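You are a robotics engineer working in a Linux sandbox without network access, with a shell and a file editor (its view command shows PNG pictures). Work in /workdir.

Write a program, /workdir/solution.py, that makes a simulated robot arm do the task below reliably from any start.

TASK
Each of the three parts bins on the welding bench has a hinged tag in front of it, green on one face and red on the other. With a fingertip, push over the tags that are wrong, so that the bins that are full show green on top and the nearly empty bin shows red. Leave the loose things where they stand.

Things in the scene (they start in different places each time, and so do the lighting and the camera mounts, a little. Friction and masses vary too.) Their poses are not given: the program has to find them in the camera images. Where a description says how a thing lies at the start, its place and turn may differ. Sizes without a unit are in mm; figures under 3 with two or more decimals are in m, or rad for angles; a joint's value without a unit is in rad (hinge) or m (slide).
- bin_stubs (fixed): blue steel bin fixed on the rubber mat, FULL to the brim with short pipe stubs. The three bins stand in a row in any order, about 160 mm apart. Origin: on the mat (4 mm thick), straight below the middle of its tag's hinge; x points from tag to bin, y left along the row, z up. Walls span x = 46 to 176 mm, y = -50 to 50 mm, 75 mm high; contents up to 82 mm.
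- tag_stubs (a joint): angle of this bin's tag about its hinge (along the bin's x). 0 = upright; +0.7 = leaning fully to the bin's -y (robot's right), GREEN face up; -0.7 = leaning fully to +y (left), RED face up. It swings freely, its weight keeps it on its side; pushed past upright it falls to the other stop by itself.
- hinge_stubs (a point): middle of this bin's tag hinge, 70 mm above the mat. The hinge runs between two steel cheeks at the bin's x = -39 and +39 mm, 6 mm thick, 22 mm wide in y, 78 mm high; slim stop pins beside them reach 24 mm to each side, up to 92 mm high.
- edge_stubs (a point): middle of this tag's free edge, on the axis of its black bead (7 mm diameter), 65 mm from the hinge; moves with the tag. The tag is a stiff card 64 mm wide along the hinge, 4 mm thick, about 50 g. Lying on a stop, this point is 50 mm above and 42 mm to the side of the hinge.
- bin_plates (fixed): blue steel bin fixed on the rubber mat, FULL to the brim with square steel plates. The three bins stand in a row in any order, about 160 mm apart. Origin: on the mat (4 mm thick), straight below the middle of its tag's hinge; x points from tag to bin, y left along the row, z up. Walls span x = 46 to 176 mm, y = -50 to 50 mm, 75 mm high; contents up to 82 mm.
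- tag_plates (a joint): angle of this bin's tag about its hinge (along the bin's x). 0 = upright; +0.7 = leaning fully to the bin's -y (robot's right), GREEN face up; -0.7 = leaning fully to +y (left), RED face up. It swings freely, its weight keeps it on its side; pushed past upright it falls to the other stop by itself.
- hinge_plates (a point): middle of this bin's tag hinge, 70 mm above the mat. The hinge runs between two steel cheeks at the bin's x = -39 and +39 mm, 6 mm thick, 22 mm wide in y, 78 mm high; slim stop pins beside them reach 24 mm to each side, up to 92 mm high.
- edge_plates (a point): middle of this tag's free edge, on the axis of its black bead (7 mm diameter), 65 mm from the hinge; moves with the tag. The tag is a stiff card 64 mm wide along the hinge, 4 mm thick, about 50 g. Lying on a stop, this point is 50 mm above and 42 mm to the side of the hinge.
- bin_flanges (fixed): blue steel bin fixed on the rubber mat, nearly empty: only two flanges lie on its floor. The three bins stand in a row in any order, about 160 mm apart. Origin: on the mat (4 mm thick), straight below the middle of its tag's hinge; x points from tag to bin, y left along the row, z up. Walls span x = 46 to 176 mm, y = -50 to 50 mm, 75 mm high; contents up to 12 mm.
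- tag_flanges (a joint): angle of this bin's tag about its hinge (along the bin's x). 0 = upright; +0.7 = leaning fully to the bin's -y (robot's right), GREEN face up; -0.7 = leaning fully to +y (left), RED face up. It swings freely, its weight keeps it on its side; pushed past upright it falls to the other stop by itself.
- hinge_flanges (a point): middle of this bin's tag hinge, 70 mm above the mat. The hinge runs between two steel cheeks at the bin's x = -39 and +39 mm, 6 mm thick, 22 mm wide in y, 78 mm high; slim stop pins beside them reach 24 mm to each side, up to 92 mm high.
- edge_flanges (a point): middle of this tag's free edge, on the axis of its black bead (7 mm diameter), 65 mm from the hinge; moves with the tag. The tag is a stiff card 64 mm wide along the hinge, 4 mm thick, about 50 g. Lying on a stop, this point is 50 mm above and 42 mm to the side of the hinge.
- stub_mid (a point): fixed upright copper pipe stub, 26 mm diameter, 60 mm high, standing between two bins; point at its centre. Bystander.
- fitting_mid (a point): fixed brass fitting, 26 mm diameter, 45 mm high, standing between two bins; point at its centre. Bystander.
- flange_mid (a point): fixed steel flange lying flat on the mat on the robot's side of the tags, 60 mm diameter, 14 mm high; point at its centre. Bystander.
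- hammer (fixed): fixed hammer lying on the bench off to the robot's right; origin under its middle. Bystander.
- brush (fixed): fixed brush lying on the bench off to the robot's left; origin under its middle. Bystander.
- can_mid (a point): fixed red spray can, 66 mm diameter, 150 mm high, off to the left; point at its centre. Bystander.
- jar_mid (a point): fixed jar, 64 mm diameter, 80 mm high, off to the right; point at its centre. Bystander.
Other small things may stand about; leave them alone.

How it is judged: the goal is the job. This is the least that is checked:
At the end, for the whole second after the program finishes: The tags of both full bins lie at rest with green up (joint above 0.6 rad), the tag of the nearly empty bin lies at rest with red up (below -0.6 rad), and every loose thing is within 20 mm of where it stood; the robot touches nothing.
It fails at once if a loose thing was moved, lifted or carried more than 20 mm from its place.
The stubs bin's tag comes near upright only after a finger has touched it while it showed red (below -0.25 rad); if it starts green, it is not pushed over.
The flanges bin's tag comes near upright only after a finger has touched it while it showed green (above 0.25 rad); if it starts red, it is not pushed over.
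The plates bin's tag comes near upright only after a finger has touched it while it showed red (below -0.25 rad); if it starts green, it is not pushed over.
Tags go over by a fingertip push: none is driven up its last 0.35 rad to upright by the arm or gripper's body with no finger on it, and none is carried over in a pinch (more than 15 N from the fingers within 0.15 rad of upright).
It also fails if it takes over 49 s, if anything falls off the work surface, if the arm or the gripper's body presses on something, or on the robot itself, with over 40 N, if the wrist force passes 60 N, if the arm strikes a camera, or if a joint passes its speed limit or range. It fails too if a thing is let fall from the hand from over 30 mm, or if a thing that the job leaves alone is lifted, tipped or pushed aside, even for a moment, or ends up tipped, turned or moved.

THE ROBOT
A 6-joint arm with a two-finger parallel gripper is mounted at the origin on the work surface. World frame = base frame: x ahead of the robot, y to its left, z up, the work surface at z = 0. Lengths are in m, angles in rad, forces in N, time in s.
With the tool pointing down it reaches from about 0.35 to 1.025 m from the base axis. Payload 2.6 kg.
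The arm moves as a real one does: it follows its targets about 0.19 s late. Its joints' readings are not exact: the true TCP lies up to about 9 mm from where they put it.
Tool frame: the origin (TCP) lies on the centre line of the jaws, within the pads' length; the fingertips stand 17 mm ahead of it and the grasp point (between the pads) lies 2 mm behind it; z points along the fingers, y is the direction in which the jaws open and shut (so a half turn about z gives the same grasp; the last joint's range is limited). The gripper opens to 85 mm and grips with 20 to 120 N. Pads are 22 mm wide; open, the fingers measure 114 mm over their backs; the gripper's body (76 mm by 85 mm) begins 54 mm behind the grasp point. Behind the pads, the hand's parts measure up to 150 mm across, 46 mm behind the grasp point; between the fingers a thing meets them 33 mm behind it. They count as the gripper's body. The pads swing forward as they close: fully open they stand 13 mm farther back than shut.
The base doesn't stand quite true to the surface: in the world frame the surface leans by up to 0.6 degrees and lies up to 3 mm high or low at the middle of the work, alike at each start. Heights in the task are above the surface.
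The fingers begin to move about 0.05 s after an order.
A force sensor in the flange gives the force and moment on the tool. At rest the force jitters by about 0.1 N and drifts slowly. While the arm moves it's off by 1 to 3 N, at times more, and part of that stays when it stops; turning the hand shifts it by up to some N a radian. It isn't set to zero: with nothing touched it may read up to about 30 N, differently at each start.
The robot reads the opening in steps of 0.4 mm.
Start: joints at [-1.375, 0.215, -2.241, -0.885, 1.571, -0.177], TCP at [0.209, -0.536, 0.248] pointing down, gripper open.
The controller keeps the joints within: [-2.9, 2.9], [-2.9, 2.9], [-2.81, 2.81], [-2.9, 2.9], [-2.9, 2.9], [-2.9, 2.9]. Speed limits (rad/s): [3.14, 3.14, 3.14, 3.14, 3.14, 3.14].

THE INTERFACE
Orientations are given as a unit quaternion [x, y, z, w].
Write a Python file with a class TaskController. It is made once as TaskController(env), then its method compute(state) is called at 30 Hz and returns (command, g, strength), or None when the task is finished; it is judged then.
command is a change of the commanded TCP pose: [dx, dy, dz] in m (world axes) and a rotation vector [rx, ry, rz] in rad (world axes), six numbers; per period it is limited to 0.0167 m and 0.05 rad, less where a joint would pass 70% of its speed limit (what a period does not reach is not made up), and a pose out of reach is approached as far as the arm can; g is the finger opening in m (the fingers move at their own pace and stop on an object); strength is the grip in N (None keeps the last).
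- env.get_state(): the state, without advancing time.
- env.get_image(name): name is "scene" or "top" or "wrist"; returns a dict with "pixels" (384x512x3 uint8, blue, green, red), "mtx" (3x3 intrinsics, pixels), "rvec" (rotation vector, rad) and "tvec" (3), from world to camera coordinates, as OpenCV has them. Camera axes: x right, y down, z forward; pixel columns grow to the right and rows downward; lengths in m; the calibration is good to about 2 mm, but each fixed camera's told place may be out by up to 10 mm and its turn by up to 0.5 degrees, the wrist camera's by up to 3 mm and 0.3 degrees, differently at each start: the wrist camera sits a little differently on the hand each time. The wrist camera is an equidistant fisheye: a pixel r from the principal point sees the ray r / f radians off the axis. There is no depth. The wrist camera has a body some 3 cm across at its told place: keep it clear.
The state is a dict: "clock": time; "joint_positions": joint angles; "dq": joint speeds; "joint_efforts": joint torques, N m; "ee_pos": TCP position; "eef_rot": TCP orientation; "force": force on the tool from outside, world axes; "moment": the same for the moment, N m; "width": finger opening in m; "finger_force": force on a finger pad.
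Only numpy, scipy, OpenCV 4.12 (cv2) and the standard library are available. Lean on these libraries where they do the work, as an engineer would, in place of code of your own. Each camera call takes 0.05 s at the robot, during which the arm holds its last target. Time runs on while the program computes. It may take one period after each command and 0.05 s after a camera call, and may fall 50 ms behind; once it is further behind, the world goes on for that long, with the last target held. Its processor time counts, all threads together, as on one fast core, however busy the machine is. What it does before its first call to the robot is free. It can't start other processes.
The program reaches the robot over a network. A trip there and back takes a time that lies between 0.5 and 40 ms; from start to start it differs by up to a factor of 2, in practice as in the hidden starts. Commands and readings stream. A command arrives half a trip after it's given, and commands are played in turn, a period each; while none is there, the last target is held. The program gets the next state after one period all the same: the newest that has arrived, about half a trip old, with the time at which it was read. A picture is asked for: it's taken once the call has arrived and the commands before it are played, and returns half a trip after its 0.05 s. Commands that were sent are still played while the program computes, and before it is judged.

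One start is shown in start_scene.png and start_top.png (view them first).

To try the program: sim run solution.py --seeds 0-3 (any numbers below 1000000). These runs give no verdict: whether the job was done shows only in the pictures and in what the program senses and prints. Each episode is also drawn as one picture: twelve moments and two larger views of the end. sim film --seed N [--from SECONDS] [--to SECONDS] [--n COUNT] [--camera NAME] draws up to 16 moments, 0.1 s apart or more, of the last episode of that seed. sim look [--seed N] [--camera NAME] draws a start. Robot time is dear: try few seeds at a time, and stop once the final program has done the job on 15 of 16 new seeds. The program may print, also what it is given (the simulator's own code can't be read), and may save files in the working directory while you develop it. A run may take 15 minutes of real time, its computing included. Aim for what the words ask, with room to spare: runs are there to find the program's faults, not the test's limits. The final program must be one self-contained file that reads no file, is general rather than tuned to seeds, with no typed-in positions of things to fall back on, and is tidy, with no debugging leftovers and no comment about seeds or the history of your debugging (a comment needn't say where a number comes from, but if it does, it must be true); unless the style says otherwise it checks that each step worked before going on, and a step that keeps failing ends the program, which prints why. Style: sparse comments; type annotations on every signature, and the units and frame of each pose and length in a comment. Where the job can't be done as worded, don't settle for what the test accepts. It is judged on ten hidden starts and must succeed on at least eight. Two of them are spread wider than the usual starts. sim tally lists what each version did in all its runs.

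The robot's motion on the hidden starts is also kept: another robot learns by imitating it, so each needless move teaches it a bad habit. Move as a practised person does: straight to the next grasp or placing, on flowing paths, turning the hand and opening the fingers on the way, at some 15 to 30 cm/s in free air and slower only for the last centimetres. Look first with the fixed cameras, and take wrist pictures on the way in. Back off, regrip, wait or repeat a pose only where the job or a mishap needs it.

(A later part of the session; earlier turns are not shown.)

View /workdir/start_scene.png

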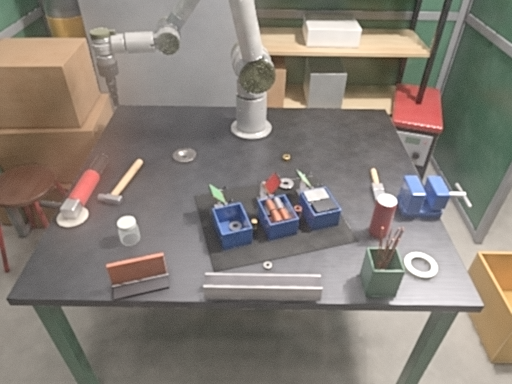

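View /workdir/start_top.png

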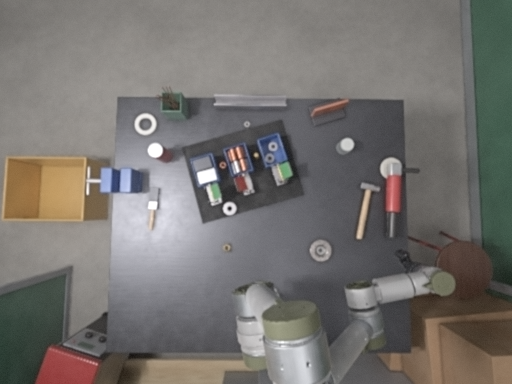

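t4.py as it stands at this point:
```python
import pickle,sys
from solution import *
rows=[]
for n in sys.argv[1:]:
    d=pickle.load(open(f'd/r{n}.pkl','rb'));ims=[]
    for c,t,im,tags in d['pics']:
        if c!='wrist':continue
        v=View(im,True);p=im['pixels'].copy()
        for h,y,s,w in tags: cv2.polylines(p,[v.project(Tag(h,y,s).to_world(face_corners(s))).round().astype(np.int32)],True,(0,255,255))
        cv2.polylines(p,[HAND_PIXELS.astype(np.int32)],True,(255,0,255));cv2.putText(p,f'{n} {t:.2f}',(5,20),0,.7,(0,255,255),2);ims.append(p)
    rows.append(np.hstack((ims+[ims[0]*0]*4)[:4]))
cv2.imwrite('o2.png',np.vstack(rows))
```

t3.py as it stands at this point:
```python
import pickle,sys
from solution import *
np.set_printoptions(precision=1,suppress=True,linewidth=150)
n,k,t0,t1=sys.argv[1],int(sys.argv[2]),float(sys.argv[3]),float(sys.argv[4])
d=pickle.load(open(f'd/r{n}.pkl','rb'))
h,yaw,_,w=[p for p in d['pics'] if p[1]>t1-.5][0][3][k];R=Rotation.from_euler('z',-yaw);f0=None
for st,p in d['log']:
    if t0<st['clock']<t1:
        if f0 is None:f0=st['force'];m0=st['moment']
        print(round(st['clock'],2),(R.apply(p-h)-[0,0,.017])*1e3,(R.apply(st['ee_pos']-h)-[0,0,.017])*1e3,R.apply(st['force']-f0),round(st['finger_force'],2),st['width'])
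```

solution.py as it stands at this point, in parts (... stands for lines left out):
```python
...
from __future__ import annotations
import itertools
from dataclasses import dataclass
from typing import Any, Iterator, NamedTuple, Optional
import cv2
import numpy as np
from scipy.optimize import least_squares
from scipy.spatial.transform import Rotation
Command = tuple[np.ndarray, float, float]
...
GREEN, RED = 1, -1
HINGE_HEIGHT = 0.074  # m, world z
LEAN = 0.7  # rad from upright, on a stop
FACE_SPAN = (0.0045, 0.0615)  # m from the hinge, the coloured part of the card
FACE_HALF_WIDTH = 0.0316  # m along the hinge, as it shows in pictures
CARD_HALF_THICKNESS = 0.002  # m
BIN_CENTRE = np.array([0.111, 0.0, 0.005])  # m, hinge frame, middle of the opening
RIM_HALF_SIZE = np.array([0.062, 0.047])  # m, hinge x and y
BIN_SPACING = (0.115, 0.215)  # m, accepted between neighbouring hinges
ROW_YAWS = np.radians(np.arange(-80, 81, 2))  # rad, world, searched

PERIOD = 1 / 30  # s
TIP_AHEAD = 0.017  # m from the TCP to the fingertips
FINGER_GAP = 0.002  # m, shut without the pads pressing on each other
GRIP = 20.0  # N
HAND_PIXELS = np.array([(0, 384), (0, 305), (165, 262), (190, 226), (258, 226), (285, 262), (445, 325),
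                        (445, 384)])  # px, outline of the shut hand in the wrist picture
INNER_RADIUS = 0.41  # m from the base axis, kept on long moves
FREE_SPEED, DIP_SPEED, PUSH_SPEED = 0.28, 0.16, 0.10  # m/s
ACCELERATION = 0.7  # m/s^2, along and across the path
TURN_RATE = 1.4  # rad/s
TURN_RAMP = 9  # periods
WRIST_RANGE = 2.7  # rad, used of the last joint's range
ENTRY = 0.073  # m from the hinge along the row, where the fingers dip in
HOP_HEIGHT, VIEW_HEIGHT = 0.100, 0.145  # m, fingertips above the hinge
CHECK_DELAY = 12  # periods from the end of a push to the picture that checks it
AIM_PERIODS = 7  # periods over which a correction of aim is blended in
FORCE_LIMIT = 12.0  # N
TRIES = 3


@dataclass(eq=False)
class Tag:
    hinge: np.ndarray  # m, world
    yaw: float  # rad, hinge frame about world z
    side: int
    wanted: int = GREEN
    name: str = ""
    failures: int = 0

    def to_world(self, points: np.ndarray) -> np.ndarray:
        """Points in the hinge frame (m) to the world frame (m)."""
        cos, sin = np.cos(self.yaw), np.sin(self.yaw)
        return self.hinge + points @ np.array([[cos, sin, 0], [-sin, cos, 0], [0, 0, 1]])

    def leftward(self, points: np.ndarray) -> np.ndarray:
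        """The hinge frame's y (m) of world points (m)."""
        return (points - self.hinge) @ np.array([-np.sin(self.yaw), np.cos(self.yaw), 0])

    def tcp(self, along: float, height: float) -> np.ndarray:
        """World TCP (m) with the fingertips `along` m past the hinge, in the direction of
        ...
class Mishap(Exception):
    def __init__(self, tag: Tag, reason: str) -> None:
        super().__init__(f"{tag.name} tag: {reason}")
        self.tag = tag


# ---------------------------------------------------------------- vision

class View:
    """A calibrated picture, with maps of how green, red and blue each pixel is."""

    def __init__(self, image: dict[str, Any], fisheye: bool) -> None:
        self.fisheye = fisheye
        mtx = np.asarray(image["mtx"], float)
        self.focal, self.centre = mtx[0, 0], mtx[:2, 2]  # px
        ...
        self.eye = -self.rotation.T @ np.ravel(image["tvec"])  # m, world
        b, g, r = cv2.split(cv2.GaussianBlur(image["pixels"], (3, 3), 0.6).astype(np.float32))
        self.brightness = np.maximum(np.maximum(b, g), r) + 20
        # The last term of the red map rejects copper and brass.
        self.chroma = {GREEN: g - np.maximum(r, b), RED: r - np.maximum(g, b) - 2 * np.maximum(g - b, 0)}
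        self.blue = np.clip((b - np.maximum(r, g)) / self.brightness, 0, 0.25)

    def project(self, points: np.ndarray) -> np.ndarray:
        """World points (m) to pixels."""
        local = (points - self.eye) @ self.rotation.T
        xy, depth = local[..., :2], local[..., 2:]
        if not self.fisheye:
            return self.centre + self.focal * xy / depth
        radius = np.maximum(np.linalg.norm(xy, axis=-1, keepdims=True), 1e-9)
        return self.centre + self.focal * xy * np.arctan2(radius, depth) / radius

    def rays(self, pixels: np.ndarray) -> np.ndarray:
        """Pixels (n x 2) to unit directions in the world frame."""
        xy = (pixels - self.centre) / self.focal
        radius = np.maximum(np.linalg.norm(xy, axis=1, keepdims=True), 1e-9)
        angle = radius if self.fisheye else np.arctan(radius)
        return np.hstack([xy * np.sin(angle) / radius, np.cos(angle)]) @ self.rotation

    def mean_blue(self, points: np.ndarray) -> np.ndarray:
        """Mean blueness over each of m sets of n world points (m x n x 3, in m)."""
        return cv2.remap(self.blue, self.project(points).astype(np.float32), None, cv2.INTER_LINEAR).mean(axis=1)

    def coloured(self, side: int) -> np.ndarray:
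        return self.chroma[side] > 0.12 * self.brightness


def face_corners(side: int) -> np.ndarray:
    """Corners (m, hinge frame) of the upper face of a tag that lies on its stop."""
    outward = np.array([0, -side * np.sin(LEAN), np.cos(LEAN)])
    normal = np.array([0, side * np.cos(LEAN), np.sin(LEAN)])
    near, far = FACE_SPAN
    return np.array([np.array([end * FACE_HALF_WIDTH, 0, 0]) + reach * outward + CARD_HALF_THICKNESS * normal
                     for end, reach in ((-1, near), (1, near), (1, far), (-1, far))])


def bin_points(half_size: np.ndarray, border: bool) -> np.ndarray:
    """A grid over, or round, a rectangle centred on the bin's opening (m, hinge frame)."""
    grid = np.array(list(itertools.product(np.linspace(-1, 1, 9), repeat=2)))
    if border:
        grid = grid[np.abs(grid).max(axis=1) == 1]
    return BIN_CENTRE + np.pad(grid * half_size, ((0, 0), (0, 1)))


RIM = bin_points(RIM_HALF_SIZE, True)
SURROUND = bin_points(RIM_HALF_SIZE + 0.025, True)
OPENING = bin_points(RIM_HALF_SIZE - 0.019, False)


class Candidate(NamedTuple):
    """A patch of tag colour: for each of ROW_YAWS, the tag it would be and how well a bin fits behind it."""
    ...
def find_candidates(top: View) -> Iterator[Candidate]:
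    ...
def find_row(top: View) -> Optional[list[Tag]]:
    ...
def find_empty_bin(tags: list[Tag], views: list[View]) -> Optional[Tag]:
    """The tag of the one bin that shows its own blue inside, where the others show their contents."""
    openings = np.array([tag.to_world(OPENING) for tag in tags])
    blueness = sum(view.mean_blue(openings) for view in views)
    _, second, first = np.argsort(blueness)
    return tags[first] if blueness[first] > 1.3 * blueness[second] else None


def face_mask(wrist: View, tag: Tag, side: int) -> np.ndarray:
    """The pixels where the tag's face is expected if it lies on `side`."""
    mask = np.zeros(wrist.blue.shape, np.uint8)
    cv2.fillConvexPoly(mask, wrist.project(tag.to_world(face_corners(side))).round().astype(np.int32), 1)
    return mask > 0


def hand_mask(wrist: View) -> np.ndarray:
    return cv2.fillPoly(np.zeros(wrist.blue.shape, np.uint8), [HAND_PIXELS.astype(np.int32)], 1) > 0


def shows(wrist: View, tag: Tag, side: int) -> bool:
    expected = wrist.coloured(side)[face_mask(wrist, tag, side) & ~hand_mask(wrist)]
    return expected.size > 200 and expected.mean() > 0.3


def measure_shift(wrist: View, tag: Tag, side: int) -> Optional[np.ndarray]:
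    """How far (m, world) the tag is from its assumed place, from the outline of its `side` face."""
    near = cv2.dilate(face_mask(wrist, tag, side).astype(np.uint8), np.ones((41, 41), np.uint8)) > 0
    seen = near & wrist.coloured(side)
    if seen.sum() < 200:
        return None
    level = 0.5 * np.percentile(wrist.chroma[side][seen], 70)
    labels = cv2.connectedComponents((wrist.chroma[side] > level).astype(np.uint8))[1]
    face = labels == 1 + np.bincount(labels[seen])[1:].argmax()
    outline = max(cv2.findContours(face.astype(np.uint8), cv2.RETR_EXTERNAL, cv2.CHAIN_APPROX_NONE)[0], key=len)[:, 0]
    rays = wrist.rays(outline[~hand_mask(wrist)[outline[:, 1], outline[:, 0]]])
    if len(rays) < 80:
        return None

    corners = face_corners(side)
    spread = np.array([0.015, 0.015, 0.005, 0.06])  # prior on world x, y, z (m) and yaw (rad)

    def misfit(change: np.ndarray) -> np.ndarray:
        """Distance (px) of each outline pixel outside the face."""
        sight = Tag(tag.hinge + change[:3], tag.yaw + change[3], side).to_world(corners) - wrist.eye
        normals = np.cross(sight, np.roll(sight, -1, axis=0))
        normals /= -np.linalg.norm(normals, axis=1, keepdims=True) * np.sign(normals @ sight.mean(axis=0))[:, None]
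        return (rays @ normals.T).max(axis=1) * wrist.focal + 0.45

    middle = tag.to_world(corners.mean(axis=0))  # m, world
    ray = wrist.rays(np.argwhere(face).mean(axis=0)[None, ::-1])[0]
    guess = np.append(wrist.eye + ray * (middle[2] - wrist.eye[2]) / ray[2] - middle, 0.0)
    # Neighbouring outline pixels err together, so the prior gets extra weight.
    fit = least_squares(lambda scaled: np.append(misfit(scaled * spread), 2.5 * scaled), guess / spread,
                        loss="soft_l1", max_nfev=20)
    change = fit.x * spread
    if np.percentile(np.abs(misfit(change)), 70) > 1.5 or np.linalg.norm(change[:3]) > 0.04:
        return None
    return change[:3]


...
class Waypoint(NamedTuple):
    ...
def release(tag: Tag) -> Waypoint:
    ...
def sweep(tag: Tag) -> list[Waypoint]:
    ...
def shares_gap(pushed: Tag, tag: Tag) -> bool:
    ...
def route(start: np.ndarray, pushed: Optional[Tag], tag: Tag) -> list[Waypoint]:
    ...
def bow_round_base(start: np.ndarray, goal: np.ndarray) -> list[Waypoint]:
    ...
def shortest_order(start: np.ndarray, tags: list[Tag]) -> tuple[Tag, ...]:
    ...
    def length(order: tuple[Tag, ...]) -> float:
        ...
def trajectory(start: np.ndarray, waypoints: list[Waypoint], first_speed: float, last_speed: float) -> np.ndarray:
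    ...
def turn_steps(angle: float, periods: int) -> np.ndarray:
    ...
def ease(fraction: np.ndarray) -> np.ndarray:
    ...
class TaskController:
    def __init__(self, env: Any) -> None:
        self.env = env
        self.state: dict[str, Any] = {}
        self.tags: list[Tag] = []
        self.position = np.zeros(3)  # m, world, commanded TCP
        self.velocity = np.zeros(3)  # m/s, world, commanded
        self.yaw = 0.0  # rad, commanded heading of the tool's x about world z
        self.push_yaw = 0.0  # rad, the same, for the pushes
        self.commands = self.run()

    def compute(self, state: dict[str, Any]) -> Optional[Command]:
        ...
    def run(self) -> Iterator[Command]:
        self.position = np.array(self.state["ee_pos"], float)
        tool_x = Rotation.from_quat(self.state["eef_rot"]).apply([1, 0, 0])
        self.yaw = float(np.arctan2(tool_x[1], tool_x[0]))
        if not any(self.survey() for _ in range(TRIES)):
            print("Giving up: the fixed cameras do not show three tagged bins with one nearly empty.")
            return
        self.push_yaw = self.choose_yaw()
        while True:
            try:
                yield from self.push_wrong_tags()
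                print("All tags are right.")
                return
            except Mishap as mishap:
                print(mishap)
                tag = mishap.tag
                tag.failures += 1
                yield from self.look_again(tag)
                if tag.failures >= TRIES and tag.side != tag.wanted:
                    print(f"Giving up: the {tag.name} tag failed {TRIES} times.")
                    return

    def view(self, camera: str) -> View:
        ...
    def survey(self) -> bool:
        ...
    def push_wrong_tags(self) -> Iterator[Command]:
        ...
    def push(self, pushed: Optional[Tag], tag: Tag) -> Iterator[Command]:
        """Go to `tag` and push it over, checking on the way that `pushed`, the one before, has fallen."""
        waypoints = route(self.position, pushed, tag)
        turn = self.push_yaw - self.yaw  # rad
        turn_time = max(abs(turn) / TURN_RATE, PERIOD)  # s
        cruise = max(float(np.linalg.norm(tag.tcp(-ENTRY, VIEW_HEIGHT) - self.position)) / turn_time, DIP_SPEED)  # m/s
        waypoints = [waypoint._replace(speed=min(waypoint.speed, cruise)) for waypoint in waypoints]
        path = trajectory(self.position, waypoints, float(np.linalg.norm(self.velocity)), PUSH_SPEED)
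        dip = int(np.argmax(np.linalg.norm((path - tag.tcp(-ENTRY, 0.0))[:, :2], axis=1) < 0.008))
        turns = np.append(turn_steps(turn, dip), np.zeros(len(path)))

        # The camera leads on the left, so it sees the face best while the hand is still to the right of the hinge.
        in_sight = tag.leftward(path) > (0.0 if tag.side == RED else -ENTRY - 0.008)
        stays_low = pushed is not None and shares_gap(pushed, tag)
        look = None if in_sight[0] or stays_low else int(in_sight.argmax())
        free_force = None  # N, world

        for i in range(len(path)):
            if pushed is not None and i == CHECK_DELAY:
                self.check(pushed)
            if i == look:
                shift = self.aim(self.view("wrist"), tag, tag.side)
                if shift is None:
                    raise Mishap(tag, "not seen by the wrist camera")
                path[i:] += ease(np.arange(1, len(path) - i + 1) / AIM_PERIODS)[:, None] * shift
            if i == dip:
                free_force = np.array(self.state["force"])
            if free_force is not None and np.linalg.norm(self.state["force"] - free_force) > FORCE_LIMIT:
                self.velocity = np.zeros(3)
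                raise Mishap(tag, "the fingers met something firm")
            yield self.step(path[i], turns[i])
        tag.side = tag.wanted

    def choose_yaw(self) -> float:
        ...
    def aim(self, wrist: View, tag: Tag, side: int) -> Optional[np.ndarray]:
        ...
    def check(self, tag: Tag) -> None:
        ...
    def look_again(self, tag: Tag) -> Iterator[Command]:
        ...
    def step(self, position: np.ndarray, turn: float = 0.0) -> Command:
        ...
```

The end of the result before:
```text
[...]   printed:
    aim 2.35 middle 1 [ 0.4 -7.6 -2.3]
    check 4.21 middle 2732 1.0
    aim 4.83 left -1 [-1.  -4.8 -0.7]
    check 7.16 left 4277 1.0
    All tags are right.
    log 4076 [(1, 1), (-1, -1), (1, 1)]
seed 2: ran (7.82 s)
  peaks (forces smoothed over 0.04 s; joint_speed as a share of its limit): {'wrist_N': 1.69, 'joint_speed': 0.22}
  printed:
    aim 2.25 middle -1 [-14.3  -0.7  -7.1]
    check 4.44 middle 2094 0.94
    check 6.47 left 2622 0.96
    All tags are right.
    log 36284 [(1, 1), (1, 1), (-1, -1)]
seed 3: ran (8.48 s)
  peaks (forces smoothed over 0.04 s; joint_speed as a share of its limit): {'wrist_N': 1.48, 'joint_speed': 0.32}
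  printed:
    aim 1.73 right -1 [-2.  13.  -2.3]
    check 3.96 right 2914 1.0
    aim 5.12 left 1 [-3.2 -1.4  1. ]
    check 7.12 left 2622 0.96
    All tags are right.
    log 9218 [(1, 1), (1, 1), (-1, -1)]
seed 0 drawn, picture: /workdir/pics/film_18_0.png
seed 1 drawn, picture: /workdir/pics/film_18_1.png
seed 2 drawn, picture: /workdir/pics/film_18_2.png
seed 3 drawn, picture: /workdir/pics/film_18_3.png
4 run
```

```bash
cd /workdir; python3 t4.py 3846 4076 36284 9218; python3 t3.py 3846 0 2.4 4.2; sim film --seed 2 --from 3.4 --to 4.9 --n 16 --camera wrist
```

View /workdir/o2.png

View /workdir/pics/film_18_0.png

```text
2.42 [ -0.  -73.   67.5] [  7.5 -83.4 110.6] [0. 0. 0.] 0.0 0.00198
2.45 [ -0.  -73.   62.2] [  7.2 -81.7 105.2] [-0.6  0.6 -0.3] 0.0 0.00198
2.48 [ -0.  -73.   56.9] [  6.8 -80.2  99.6] [-0.5 -0.3 -0.4] 0.0 0.00198
2.52 [ -0.  -73.   51.5] [  6.5 -79.1  93.9] [-0.6 -0.2 -0.3] 0.0 0.00198
2.55 [ -0.  -73.   46.2] [  6.2 -78.3  88.3] [-0.4 -0.1 -0.5] 0.0 0.00198
2.58 [ -0.  -73.   40.9] [  6.1 -77.7  82.8] [-0.4  0.2 -0.2] 0.0 0.00198
2.62 [ -0.  -73.   36.1] [  6.1 -77.3  77.4] [-0.4 -0.1 -0.4] 0.0 0.00198
2.65 [ -0.  -73.   32.1] [  6.2 -77.1  72. ] [-0.  -0.  -0.3] 0.0 0.00198
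2.68 [ -0.  -72.7  28.8] [  6.3 -76.9  66.5] [-0.4 -0.3 -0.7] 0.0 0.00198
2.72 [  0.  -71.9  26.4] [  6.3 -76.8  61.1] [-0.5  0.9 -0.9] 0.0 0.00198
2.75 [ -0.  -70.8  25. ] [  6.3 -76.8  55.8] [-0.3  0.3 -0.8] 0.0 0.00198
2.78 [ -0.  -69.4  24.3] [  6.2 -76.8  50.5] [ 0.5  0.1 -1.7] 0.0 0.00198
2.82 [ -0.  -67.5  24.4] [  5.9 -76.6  45.7] [-0.  -0.3 -0.8] 0.0 0.00198
2.85 [ -0.  -65.   25.4] [  5.7 -76.3  41.4] [-0.1 -1.  -0.8] 0.0 0.00198
2.88 [ -0.  -62.2  27.2] [  5.5 -75.7  37.8] [-0.1 -0.9 -1. ] 0.0 0.00198
2.92 [ -0.  -59.6  29.2] [  5.3 -75.   34.9] [ 0.  -0.2 -1.3] 0.0 0.00198
2.95 [  0.  -57.   31.3] [  5.1 -73.9  32.9] [-0.  -0.6 -0.9] 0.0 0.00198
2.98 [ -0.  -54.3  33.3] [  4.9 -72.3  31.8] [ 0.  -1.1 -0.8] 0.0 0.00198
3.02 [ -0.  -51.7  35.3] [  4.4 -70.3  31.2] [-0.3 -1.7 -0.6] 0.0 0.00198
3.05 [ -0.  -49.1  37.3] [  3.9 -67.8  31.3] [-0.2 -1.  -0.6] 0.0 0.00198
3.08 [ -0.  -46.3  39.2] [  3.7 -65.2  31.7] [ 0.1  0.2 -0.8] 0.0 0.00198
3.12 [  0.  -43.5  40.9] [  3.3 -62.7  32.2] [ 0.1 -0.6 -1.3] 0.0 0.00198
3.15 [ -0.  -40.5  42.4] [  2.9 -60.1  33.3] [-0.3 -1.  -1.5] 0.0 0.00198
3.18 [ -0.  -37.5  43.7] [  2.6 -57.1  34.9] [-0.3 -0.7 -1. ] 0.0 0.00198
3.22 [  0.  -34.4  44.9] [  2.3 -54.2  36.5] [-0.2 -0.7 -0.3] 0.0 0.00198
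3.25 [  0.  -31.2  45.8] [  2.1 -51.7  38.3] [-0.  -2.3  0.6] 0.69 0.00198
3.28 [  0.  -28.   46.6] [  2.2 -49.   40.4] [-0.7 -2.7  1.4] 0.89 0.00198
3.32 [ -0.  -24.7  47.1] [  2.  -45.9  42.1] [ 0.7 -2.   0.5] 0.38 0.00198
3.35 [ -0.  -21.4  47.6] [  1.5 -42.6  43.4] [ 0.1 -1.3  0.4] 0.23 0.00198
3.38 [  0.  -18.1  48.1] [  1.  -39.5  44.5] [-0.3 -0.9 -0.6] 0.19 0.00198
3.42 [ -0.  -14.8  48.6] [  0.7 -36.3  45.5] [-0.5 -1.1  0. ] 0.16 0.00198
3.45 [ -0.  -11.6  49. ] [  0.3 -33.1  46.4] [-0.3 -0.8  0.4] 0.12 0.00198
3.48 [ 0.  -8.3 49.5] [ -0.2 -29.8  46.9] [-0.4 -0.3 -0.2] 0.1 0.00198
3.52 [ 0. -5. 50.] [ -0.7 -26.5  47.3] [-0.2 -0.4 -0.8] 0.08 0.00198
3.55 [-0.  -1.7 50.4] [ -1.2 -23.2  47.6] [ 0.1 -0.9 -0.7] 0.06 0.00198
3.58 [-0.   1.5 50.9] [ -1.7 -19.9  47.9] [-0.5 -0.8 -0.6] 0.05 0.00198
3.62 [-0.   5.  51.6] [ -1.8 -16.7  48.3] [-0.7 -0.8 -1.3] 0.03 0.00198
3.65 [-0.   9.1 53. ] [ -1.5 -13.5  48.9] [-0.8 -0.5 -0.9] 0.02 0.00198
3.68 [-0. 13. 55.] [ -1.2 -10.3  49.5] [-0.3 -0.4 -0.4] 0.01 0.00198
3.72 [-0.  16.4 57.7] [-0.9 -7.1 50.1] [-0.4 -0.6 -0.8] 0.01 0.00198
3.75 [-0.1 19.4 60.9] [-0.7 -3.8 50.7] [-0.3 -0.5 -1.1] 0.0 0.00198
3.78 [-0.1 21.9 64.9] [-0.7 -0.4 51.3] [-0.1 -1.1 -0.5] 0.0 0.00198
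3.82 [-0.2 24.1 69.8] [-0.8  3.1 52.2] [ 0.4 -0.2 -1. ] 0.0 0.00198
3.85 [-0.2 26.6 75.3] [-0.9  6.7 53.6] [-0.2 -0.4 -0.9] 0.0 0.00198
3.88 [-0.3 29.7 80.8] [-0.9 10.1 55.5] [ 0.2 -0.3 -1.3] 0.0 0.00198
3.92 [-0.4 33.2 85.6] [-0.9 13.3 58. ] [-0.2  0.1 -1.9] 0.0 0.00198
3.95 [-0.5 37.  89.6] [-1.  16.2 61. ] [-0.4 -0.1 -1.6] 0.0 0.00198
4.05 [-0.5 41.3 92.9] [-0.6 24.8 73.9] [-0.4  0.2 -0.6] 0.0 0.00198
4.08 [-0.7 46.  95.6] [ 0.2 27.3 78.6] [ 0.1 -0.1  0.9] 0.0 0.00198
4.12 [-0.8 51.1 97.7] [ 0.4 29.  81.9] [ 0.7 -1.   0.6] 0.0 0.00198
4.15 [-0.9 56.8 99.1] [-0.1 31.1 84.1] [-0.3 -1.3 -0.9] 0.0 0.00198
4.18 [-1.  63.1 99.9] [-0.7 33.9 86.5] [-0.3 -1.6 -1.5] 0.0 0.00198
picture: /workdir/pics/part_1_2.png
```

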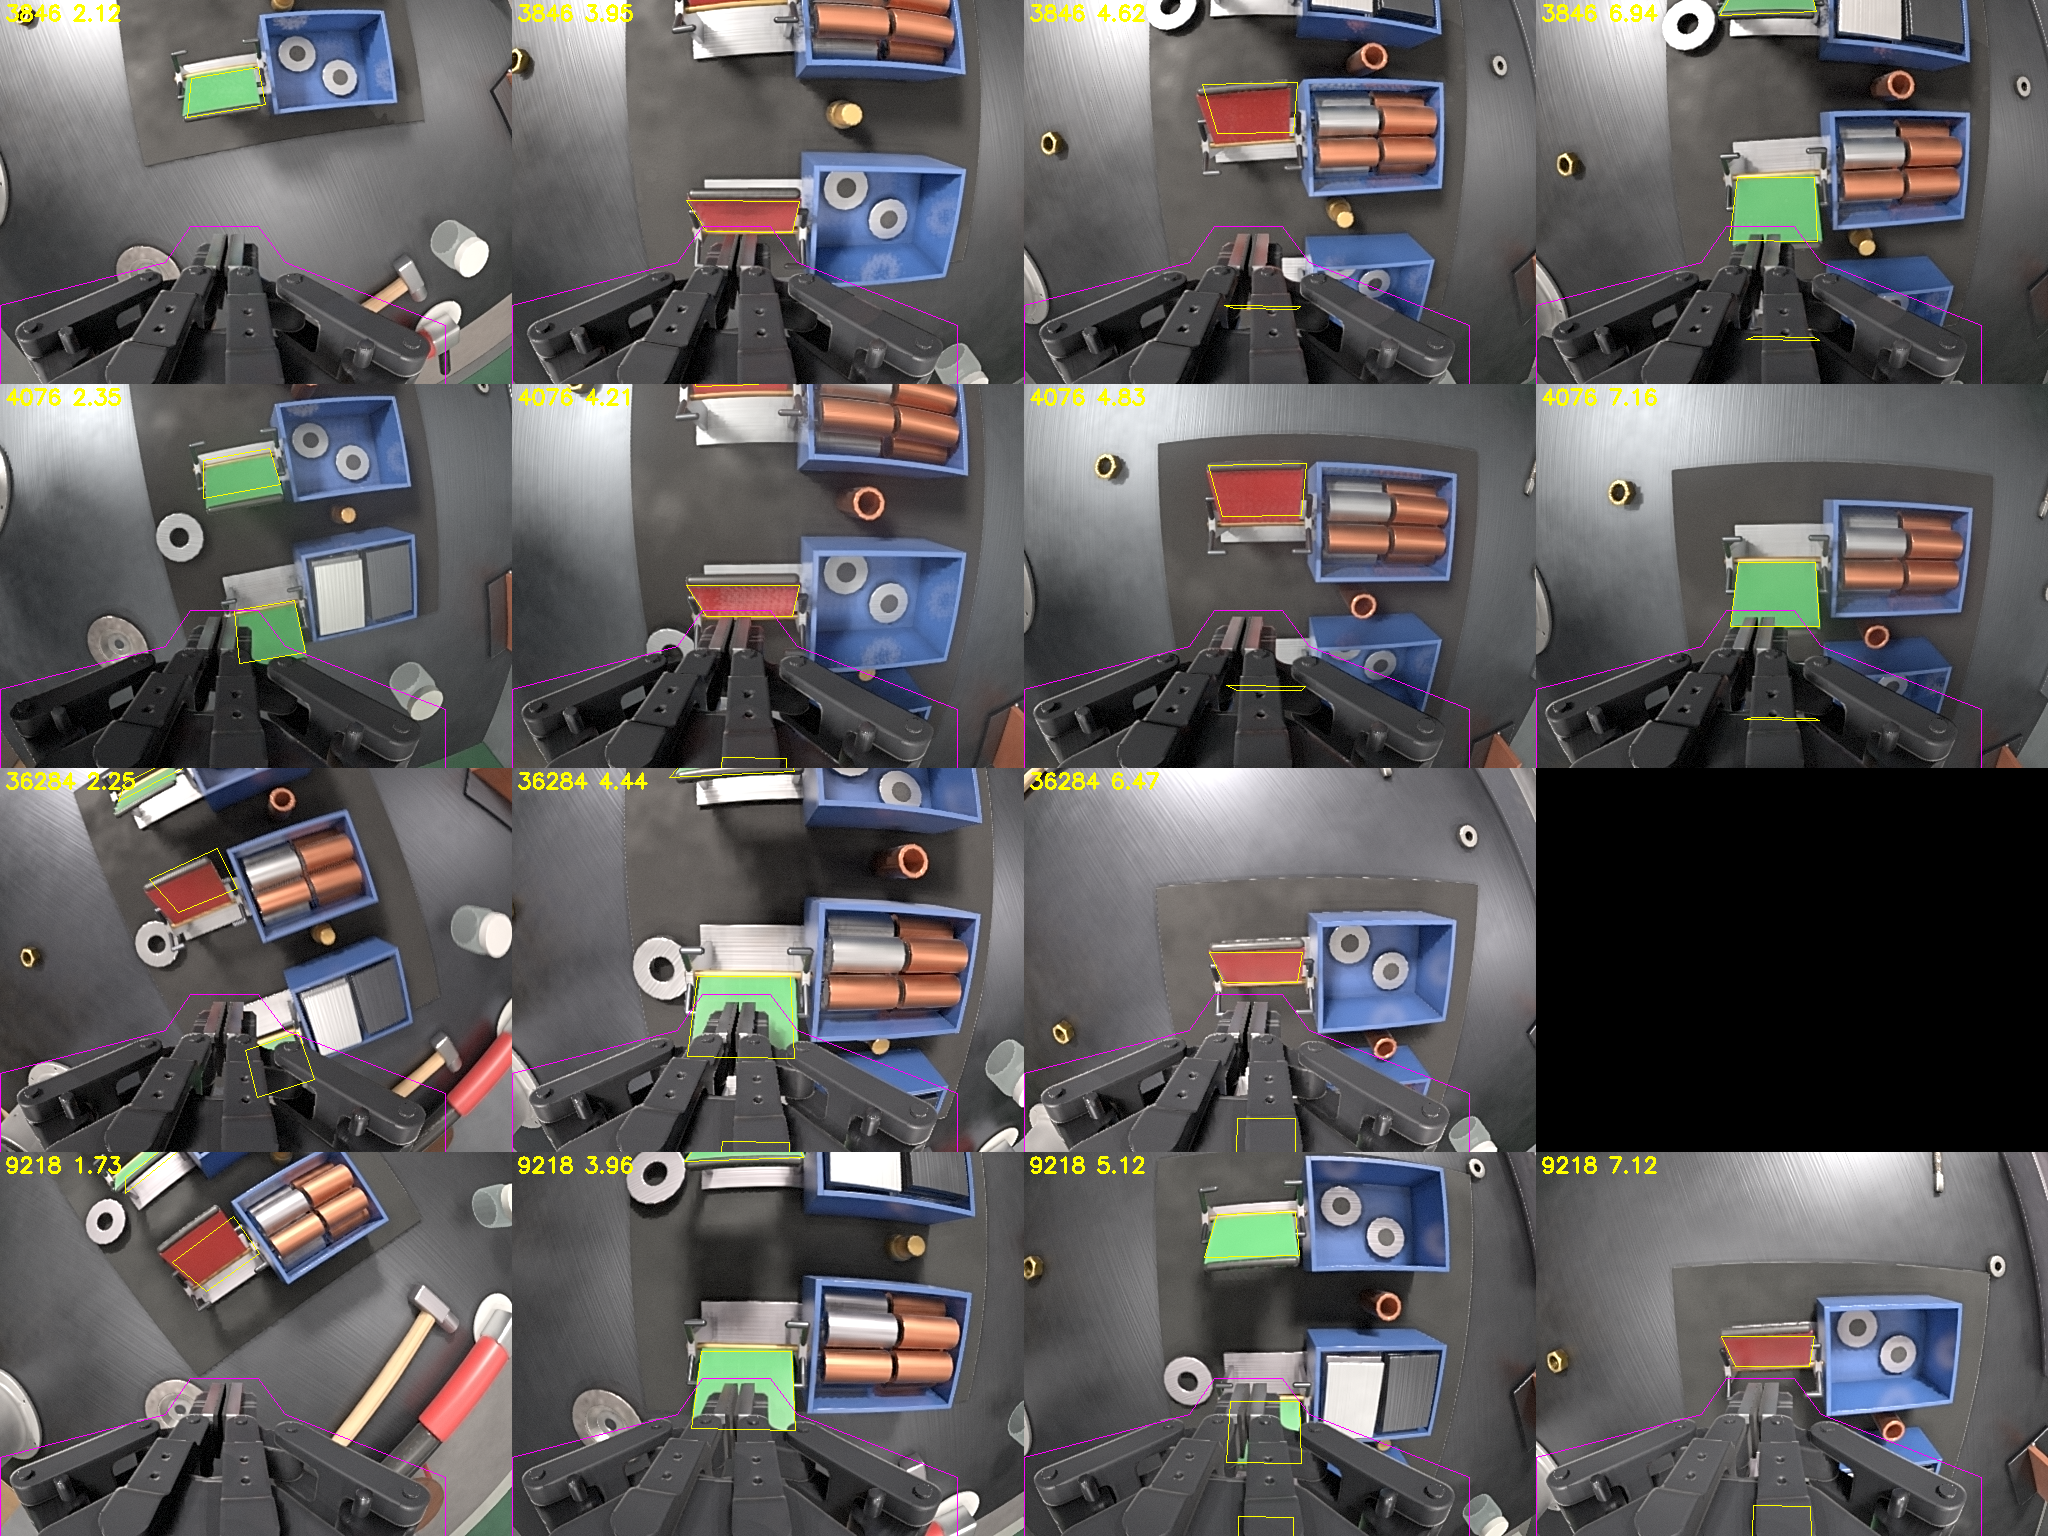

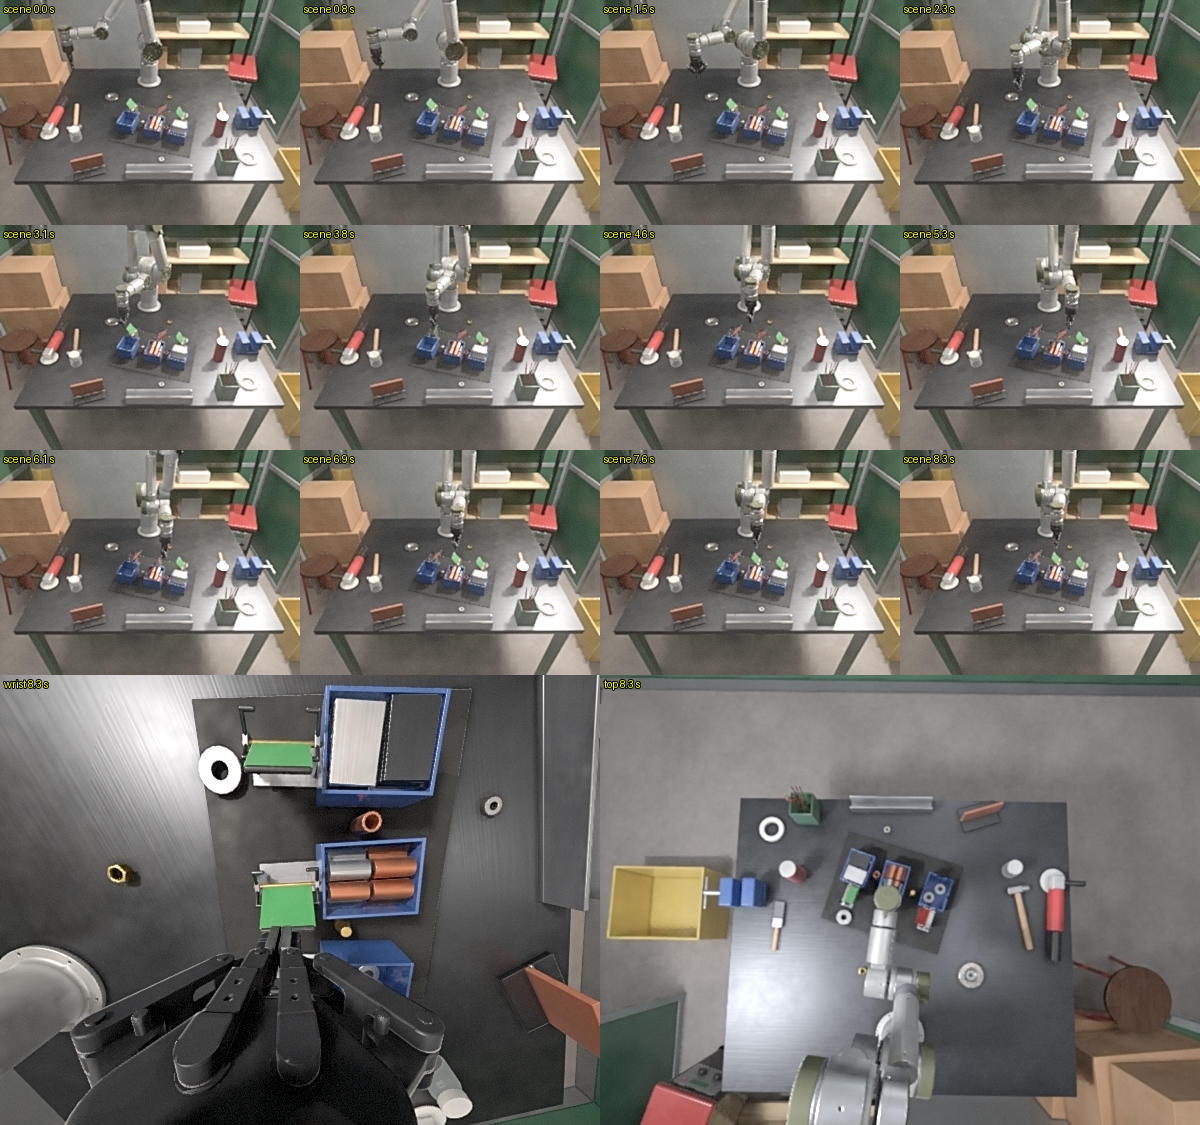

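```bash
cd /workdir; python3 - <<'E'
s=open('solution.py').read()
def rep(a,b):
    global s
    assert s.count(a)==1,a
    s=s.replace(a,b)
a=s.index('class View:');b=s.index('    def project')
s=s[:a]+'''@dataclass
class Camera:
    focal: float  # px
    centre: np.ndarray  # px
    rotation: np.ndarray  # world to camera
    eye: np.ndarray  # m, world
    fisheye: bool

'''+s[b:]
rep('''    def mean_blue(''','''
class View(Camera):
    """A calibrated picture, with maps of how green, red and blue each pixel is."""

    def __init__(self, image: dict[str, Any], fisheye: bool) -> None:
        mtx = np.asarray(image["mtx"], float)
        rotation = cv2.Rodrigues(np.asarray(image["rvec"], float))[0]
        super().__init__(mtx[0, 0], mtx[:2, 2], rotation, -rotation.T @ np.ravel(image["tvec"]), fisheye)
        b, g, r = cv2.split(cv2.GaussianBlur(image["pixels"], (3, 3), 0.6).astype(np.float32))
        self.brightness = np.maximum(np.maximum(b, g), r) + 20
        # The last term of the red map rejects copper and brass.
        self.chroma = {GREEN: g - np.maximum(r, b), RED: r - np.maximum(g, b) - 2 * np.maximum(g - b, 0)}
        self.blue = np.clip((b - np.maximum(r, g)) / self.brightness, 0, 0.25)

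    def mean_blue(''')
a=s.index('HAND_PIXELS =');b=s.index('INNER_RADIUS =')
s=s[:a]+s[b:]
rep('''RIM = bin_points''','''def clear_pixels() -> np.ndarray:
    """The part of the wrist picture that is inside its border and not hidden by the shut hand."""
    hand = np.array([(0, 384), (0, 305), (165, 262), (190, 226), (258, 226), (285, 262), (445, 325), (445, 384)])  # px
    return cv2.fillPoly(np.pad(np.ones((380, 508), np.uint8), 2), [hand.astype(np.int32)], 0) > 0


CLEAR = clear_pixels()
RIM = bin_points''')
a=s.index('def hand_mask');b=s.index('def shows')
s=s[:a]+'''def sight(wrist: Camera, tag: Tag) -> float:
    """How well the camera would see the tag's upper face: its area (px), less if part is hidden."""
    corners = wrist.project(tag.to_world(face_corners(tag.side)))
    area = tag.side * cv2.contourArea(corners.astype(np.float32), oriented=True)
    outline = np.linspace(corners, np.roll(corners, 1, axis=0), 6).reshape(-1, 2)
    columns, rows = np.clip(outline, 0, np.array(CLEAR.shape[::-1]) - 1).astype(int).T
    return float(area * CLEAR[rows, columns].mean() ** 3)


'''+s[b:]
rep('& ~hand_mask(wrist)]','& CLEAR]')
rep('outline[~hand_mask(wrist)[outline','outline[CLEAR[outline')
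rep('def face_mask(wrist: View,','def face_mask(wrist: Camera,')
rep('mask = np.zeros(wrist.blue.shape, np.uint8)','mask = np.zeros(CLEAR.shape, np.uint8)')
rep('''        sight = Tag(tag.hinge + change[:3], tag.yaw + change[3], side).to_world(corners) - wrist.eye
        normals = np.cross(sight, np.roll(sight, -1, axis=0))
        normals /= -np.linalg.norm(normals, axis=1, keepdims=True) * np.sign(normals @ sight.mean(axis=0))[:, None]''','''        lines = Tag(tag.hinge + change[:3], tag.yaw + change[3], side).to_world(corners) - wrist.eye
        normals = np.cross(lines, np.roll(lines, -1, axis=0))
        normals /= -np.linalg.norm(normals, axis=1, keepdims=True) * np.sign(normals @ lines.mean(axis=0))[:, None]''')
a=s.index('    def leftward');b=s.index('    def tcp(')
s=s[:a]+s[b:]
a=s.index('\n        # The camera leads on');b=s.index('        free_force = None')
s=s[:a]+'''        look = self.choose_look(tag, path[:dip + 1], turns, optional=pushed is not None)
'''+s[b:]
rep('''    def aim(''','''    def choose_look(self, tag: Tag, approach: np.ndarray, turns: np.ndarray, optional: bool) -> Optional[int]:
        """The period of `approach` (m, world TCP; `turns` in rad) with the best wrist view of the tag, if one will do."""
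        yaws = self.yaw + np.cumsum(turns)  # rad, world
        scores = {}
        for i in range(max(len(approach) - 30, CHECK_DELAY + 1 if optional else 0), len(approach)):
            if approach[i, 2] > tag.tcp(0.0, LOWEST_LOOK)[2]:
                reached = max(i - LAG_PERIODS, 0)
                scores[i] = sight(carried(self.mount, approach[reached], yaws[reached]), tag)
        best = max(scores, key=scores.get, default=None)
        return None if best is None or (optional and scores[best] < 2000) else best

    def aim(''')
rep('''def face_corners(''','''def carried(camera: Camera, offset: np.ndarray, yaw: float) -> Camera:
    """`camera` turned by `yaw` (rad) about the z axis of its frame, then moved by `offset` (m)."""
    turn = cv2.Rodrigues(np.array([0.0, 0.0, yaw]))[0]
    return Camera(camera.focal, camera.centre, camera.rotation @ turn.T, turn @ camera.eye + offset, camera.fisheye)


def face_corners(''')
rep('''        if not any(self.survey()''','''        self.mount = carried(carried(self.view("wrist"), -self.position, 0.0), np.zeros(3), -self.yaw)
        if not any(self.survey()''')
rep('''        self.commands = self.run()''','''        self.mount: Optional[Camera] = None  # the wrist camera with the TCP at the origin and zero yaw
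        self.commands = self.run()''')
rep('CHECK_DELAY = 12','LOWEST_LOOK = 0.085  # m, fingertips above the hinge, leaving room to correct the aim\nLAG_PERIODS = 5  # the arm trails its commands by this much\nCHECK_DELAY = 12')
rep('INNER_RADIUS = 0.41','INNER_RADIUS = 0.40')
open('solution.py','w').write(s)
E
sed -i 's/&~hand_mask(w)/\&CLEAR/; s/s.pics\[0\]\[2\]/s.pics[1][2]/' wrap.txt; sed -i 's/cv2.polylines(p,\[HAND_PIXELS[^;]*;//' t4.py
cat > t5.py <<'E'
import pickle,itertools,time
from solution import *
g=pickle.load(open('d/g0.pkl','rb'));W=View(g['wrist'],True)
class C(TaskController):
    def survey(s): s.tags=s.T; return True
    def view(s,c): return W
    def aim(s,w,t,sd): return np.zeros(3)
    def check(s,t): pass
    def choose_look(s,tag,ap,turns,optional):
        i=super().choose_look(tag,ap,turns,optional)
        if i is None: s.L.append('-')
        else:
            r=max(i-5,0);s.L.append((int(sight(carried(s.mount,ap[r],s.yaw+np.cumsum(turns)[r]),tag)),len(ap)-1-i))
        return i
import builtins,solution; solution.print=lambda *a:None
for psi,cx,cy in [(-45,.42,0),(-20,.5,-.1),(0,.38,.1),(0,.6,0),(25,.5,-.1),(45,.42,-.12),(45,.6,.1)]:
  for sides,wants in [((1,-1,1),(-1,1,1)),((-1,1,1),(1,-1,1)),((1,1,-1),(-1,1,1)),((-1,1,1),(1,1,-1)),((1,1,-1),(1,-1,1)),((1,-1,1),(1,1,-1))]:
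    a=np.radians(psi);c=C(None);c.L=[];c.T=[Tag(np.array([cx-np.sin(a)*.16*i,cy+np.cos(a)*.16*i,.074]),a,sides[i+1],wants[i+1]) for i in (-1,0,1)]
    st=g['st'];tr=[];ys=[];mt=0
    while True:
        t=time.time();r=c.compute(st);mt=max(mt,time.time()-t)
        if r is None:break
        tr.append(c.position);ys.append(c.yaw)
    tr=np.array(tr);rad=np.hypot(tr[:,0],tr[:,1]);q6=np.arctan2(tr[:,1],tr[:,0])-np.arcsin(.101/rad)-ys
    low=np.argmax(tr[:,2]<.15)
    print(psi,cx,cy,sides,c.L,'T %.1f rmin %.3f q6 %.2f yawerr %.0f left at low %.0f cpu %.0f'%(len(tr)/30,rad.min(),q6.min(),np.degrees(c.yaw-a)-90,np.degrees(c.yaw-ys[low]),mt*1e3))
E
python3 t5.py
mkdir -p lk; for s in $(seq 100 139); do p=$(sim look --seed $s --camera top | awk '{print $2}'); cp $p lk/$s.png; done; python3 -c "
import cv2,numpy as np
ims=[cv2.imread(f'lk/{s}.png') for s in range(100,140)];print(ims[0].shape)"
```

```text
-45 0.42 0 (1, -1, 1) [(3042, 0), (5386, 17)] T 6.4 rmin 0.304 q6 -1.71 yawerr -0 left at low 0 cpu 6
-45 0.42 0 (-1, 1, 1) [(2264, 19), '-'] T 6.0 rmin 0.323 q6 -1.48 yawerr 0 left at low 0 cpu 3
-45 0.42 0 (1, 1, -1) [(3042, 0), (5366, 17)] T 7.0 rmin 0.304 q6 -1.71 yawerr -0 left at low 0 cpu 3
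-45 0.42 0 (-1, 1, 1) [(2264, 19), (4203, 0)] T 7.0 rmin 0.322 q6 -1.49 yawerr 0 left at low 0 cpu 3
-45 0.42 0 (1, 1, -1) [(3052, 0), (5386, 17)] T 6.8 rmin 0.372 q6 -1.23 yawerr -0 left at low 0 cpu 3
-45 0.42 0 (1, -1, 1) [(2881, 17), '-'] T 6.3 rmin 0.409 q6 -1.05 yawerr -0 left at low 0 cpu 3
-20 0.5 -0.1 (1, -1, 1) [(3282, 0), (5386, 17)] T 6.5 rmin 0.504 q6 -2.07 yawerr -0 left at low 0 cpu 3
-20 0.5 -0.1 (-1, 1, 1) [(3588, 20), '-'] T 5.7 rmin 0.486 q6 -1.95 yawerr 0 left at low 0 cpu 3
-20 0.5 -0.1 (1, 1, -1) [(3282, 0), (5366, 17)] T 7.1 rmin 0.504 q6 -2.07 yawerr -0 left at low 0 cpu 3
-20 0.5 -0.1 (-1, 1, 1) [(3588, 20), (4203, 0)] T 6.8 rmin 0.486 q6 -1.96 yawerr -0 left at low 0 cpu 3
-20 0.5 -0.1 (1, 1, -1) [(3232, 0), (5386, 17)] T 6.6 rmin 0.483 q6 -1.78 yawerr -0 left at low 0 cpu 3
-20 0.5 -0.1 (1, -1, 1) [(3630, 19), '-'] T 6.1 rmin 0.461 q6 -1.64 yawerr -0 left at low 0 cpu 3
0 0.38 0.1 (1, -1, 1) [(3283, 0), (5386, 17)] T 6.8 rmin 0.380 q6 -2.17 yawerr 0 left at low 0 cpu 3
0 0.38 0.1 (-1, 1, 1) [(3532, 21), '-'] T 6.2 rmin 0.380 q6 -2.02 yawerr -0 left at low 0 cpu 4
0 0.38 0.1 (1, 1, -1) [(3283, 0), (5366, 17)] T 7.4 rmin 0.380 q6 -2.17 yawerr 0 left at low 0 cpu 3
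0 0.38 0.1 (-1, 1, 1) [(3532, 21), (4203, 0)] T 7.3 rmin 0.380 q6 -2.02 yawerr -0 left at low 0 cpu 3
0 0.38 0.1 (1, 1, -1) [(2967, 0), (5386, 17)] T 7.1 rmin 0.380 q6 -1.81 yawerr -0 left at low 0 cpu 3
0 0.38 0.1 (1, -1, 1) [(3475, 19), '-'] T 6.7 rmin 0.379 q6 -1.60 yawerr 0 left at low 0 cpu 3
0 0.6 0 (1, -1, 1) [(3378, 0), (5386, 17)] T 6.8 rmin 0.551 q6 -2.11 yawerr 0 left at low 0 cpu 3
0 0.6 0 (-1, 1, 1) [(3179, 16), '-'] T 6.1 rmin 0.509 q6 -2.01 yawerr -0 left at low 0 cpu 3
0 0.6 0 (1, 1, -1) [(3378, 0), (5366, 17)] T 7.4 rmin 0.551 q6 -2.11 yawerr 0 left at low 0 cpu 3
0 0.6 0 (-1, 1, 1) [(3179, 16), (4203, 0)] T 7.2 rmin 0.509 q6 -2.01 yawerr -0 left at low 0 cpu 3
0 0.6 0 (1, 1, -1) [(3264, 0), (5386, 17)] T 7.0 rmin 0.505 q6 -1.88 yawerr -0 left at low 0 cpu 3
0 0.6 0 (1, -1, 1) [(3398, 17), '-'] T 6.6 rmin 0.465 q6 -1.76 yawerr -0 left at low 0 cpu 3
25 0.5 -0.1 (1, -1, 1) [(3510, 0), (5386, 17)] T 7.1 rmin 0.470 q6 -2.64 yawerr -0 left at low 0 cpu 3
25 0.5 -0.1 (-1, 1, 1) [(2521, 20), '-'] T 6.2 rmin 0.500 q6 -2.59 yawerr -0 left at low 0 cpu 3
25 0.5 -0.1 (1, 1, -1) [(3510, 0), (5366, 17)] T 7.7 rmin 0.417 q6 -2.64 yawerr -0 left at low 0 cpu 3
25 0.5 -0.1 (-1, 1, 1) [(2521, 20), (4203, 0)] T 7.3 rmin 0.429 q6 -2.59 yawerr -0 left at low 0 cpu 3
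25 0.5 -0.1 (1, 1, -1) [(3483, 0), (5386, 17)] T 7.1 rmin 0.417 q6 -2.50 yawerr -0 left at low 0 cpu 3
25 0.5 -0.1 (1, -1, 1) [(2929, 17), '-'] T 6.3 rmin 0.429 q6 -2.42 yawerr -0 left at low 0 cpu 3
45 0.42 -0.12 (1, -1, 1) [(3404, 0), (5282, 17)] T 7.1 rmin 0.375 q6 -2.68 yawerr -16 left at low 0 cpu 3
45 0.42 -0.12 (-1, 1, 1) [(2307, 19), '-'] T 6.3 rmin 0.422 q6 -2.66 yawerr -16 left at low 0 cpu 3
45 0.42 -0.12 (1, 1, -1) [(3404, 0), (5192, 16)] T 7.7 rmin 0.259 q6 -2.68 yawerr -16 left at low 0 cpu 3
45 0.42 -0.12 (-1, 1, 1) [(2307, 19), (3885, 0)] T 7.3 rmin 0.295 q6 -2.66 yawerr -16 left at low 0 cpu 3
45 0.42 -0.12 (1, 1, -1) [(3279, 0), (5282, 17)] T 7.1 rmin 0.259 q6 -2.63 yawerr -16 left at low 0 cpu 3
45 0.42 -0.12 (1, -1, 1) [(3137, 20), '-'] T 6.4 rmin 0.295 q6 -2.59 yawerr -16 left at low 0 cpu 3
45 0.6 0.1 (1, -1, 1) [(3595, 0), (5386, 17)] T 7.5 rmin 0.543 q6 -2.59 yawerr 0 left at low 0 cpu 3
45 0.6 0.1 (-1, 1, 1) [(1520, 20), '-'] T 6.6 rmin 0.495 q6 -2.52 yawerr 0 left at low 0 cpu 3
45 0.6 0.1 (1, 1, -1) [(3595, 0), (5366, 17)] T 8.1 rmin 0.509 q6 -2.59 yawerr 0 left at low 0 cpu 3
45 0.6 0.1 (-1, 1, 1) [(1520, 20), (4203, 0)] T 7.7 rmin 0.495 q6 -2.53 yawerr 0 left at low 0 cpu 4
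45 0.6 0.1 (1, 1, -1) [(3509, 0), (5386, 17)] T 7.5 rmin 0.490 q6 -2.45 yawerr 0 left at low 0 cpu 3
45 0.6 0.1 (1, -1, 1) [(2034, 19), '-'] T 6.8 rmin 0.424 q6 -2.37 yawerr -0 left at low 0 cpu 3
(384, 512, 3)
```

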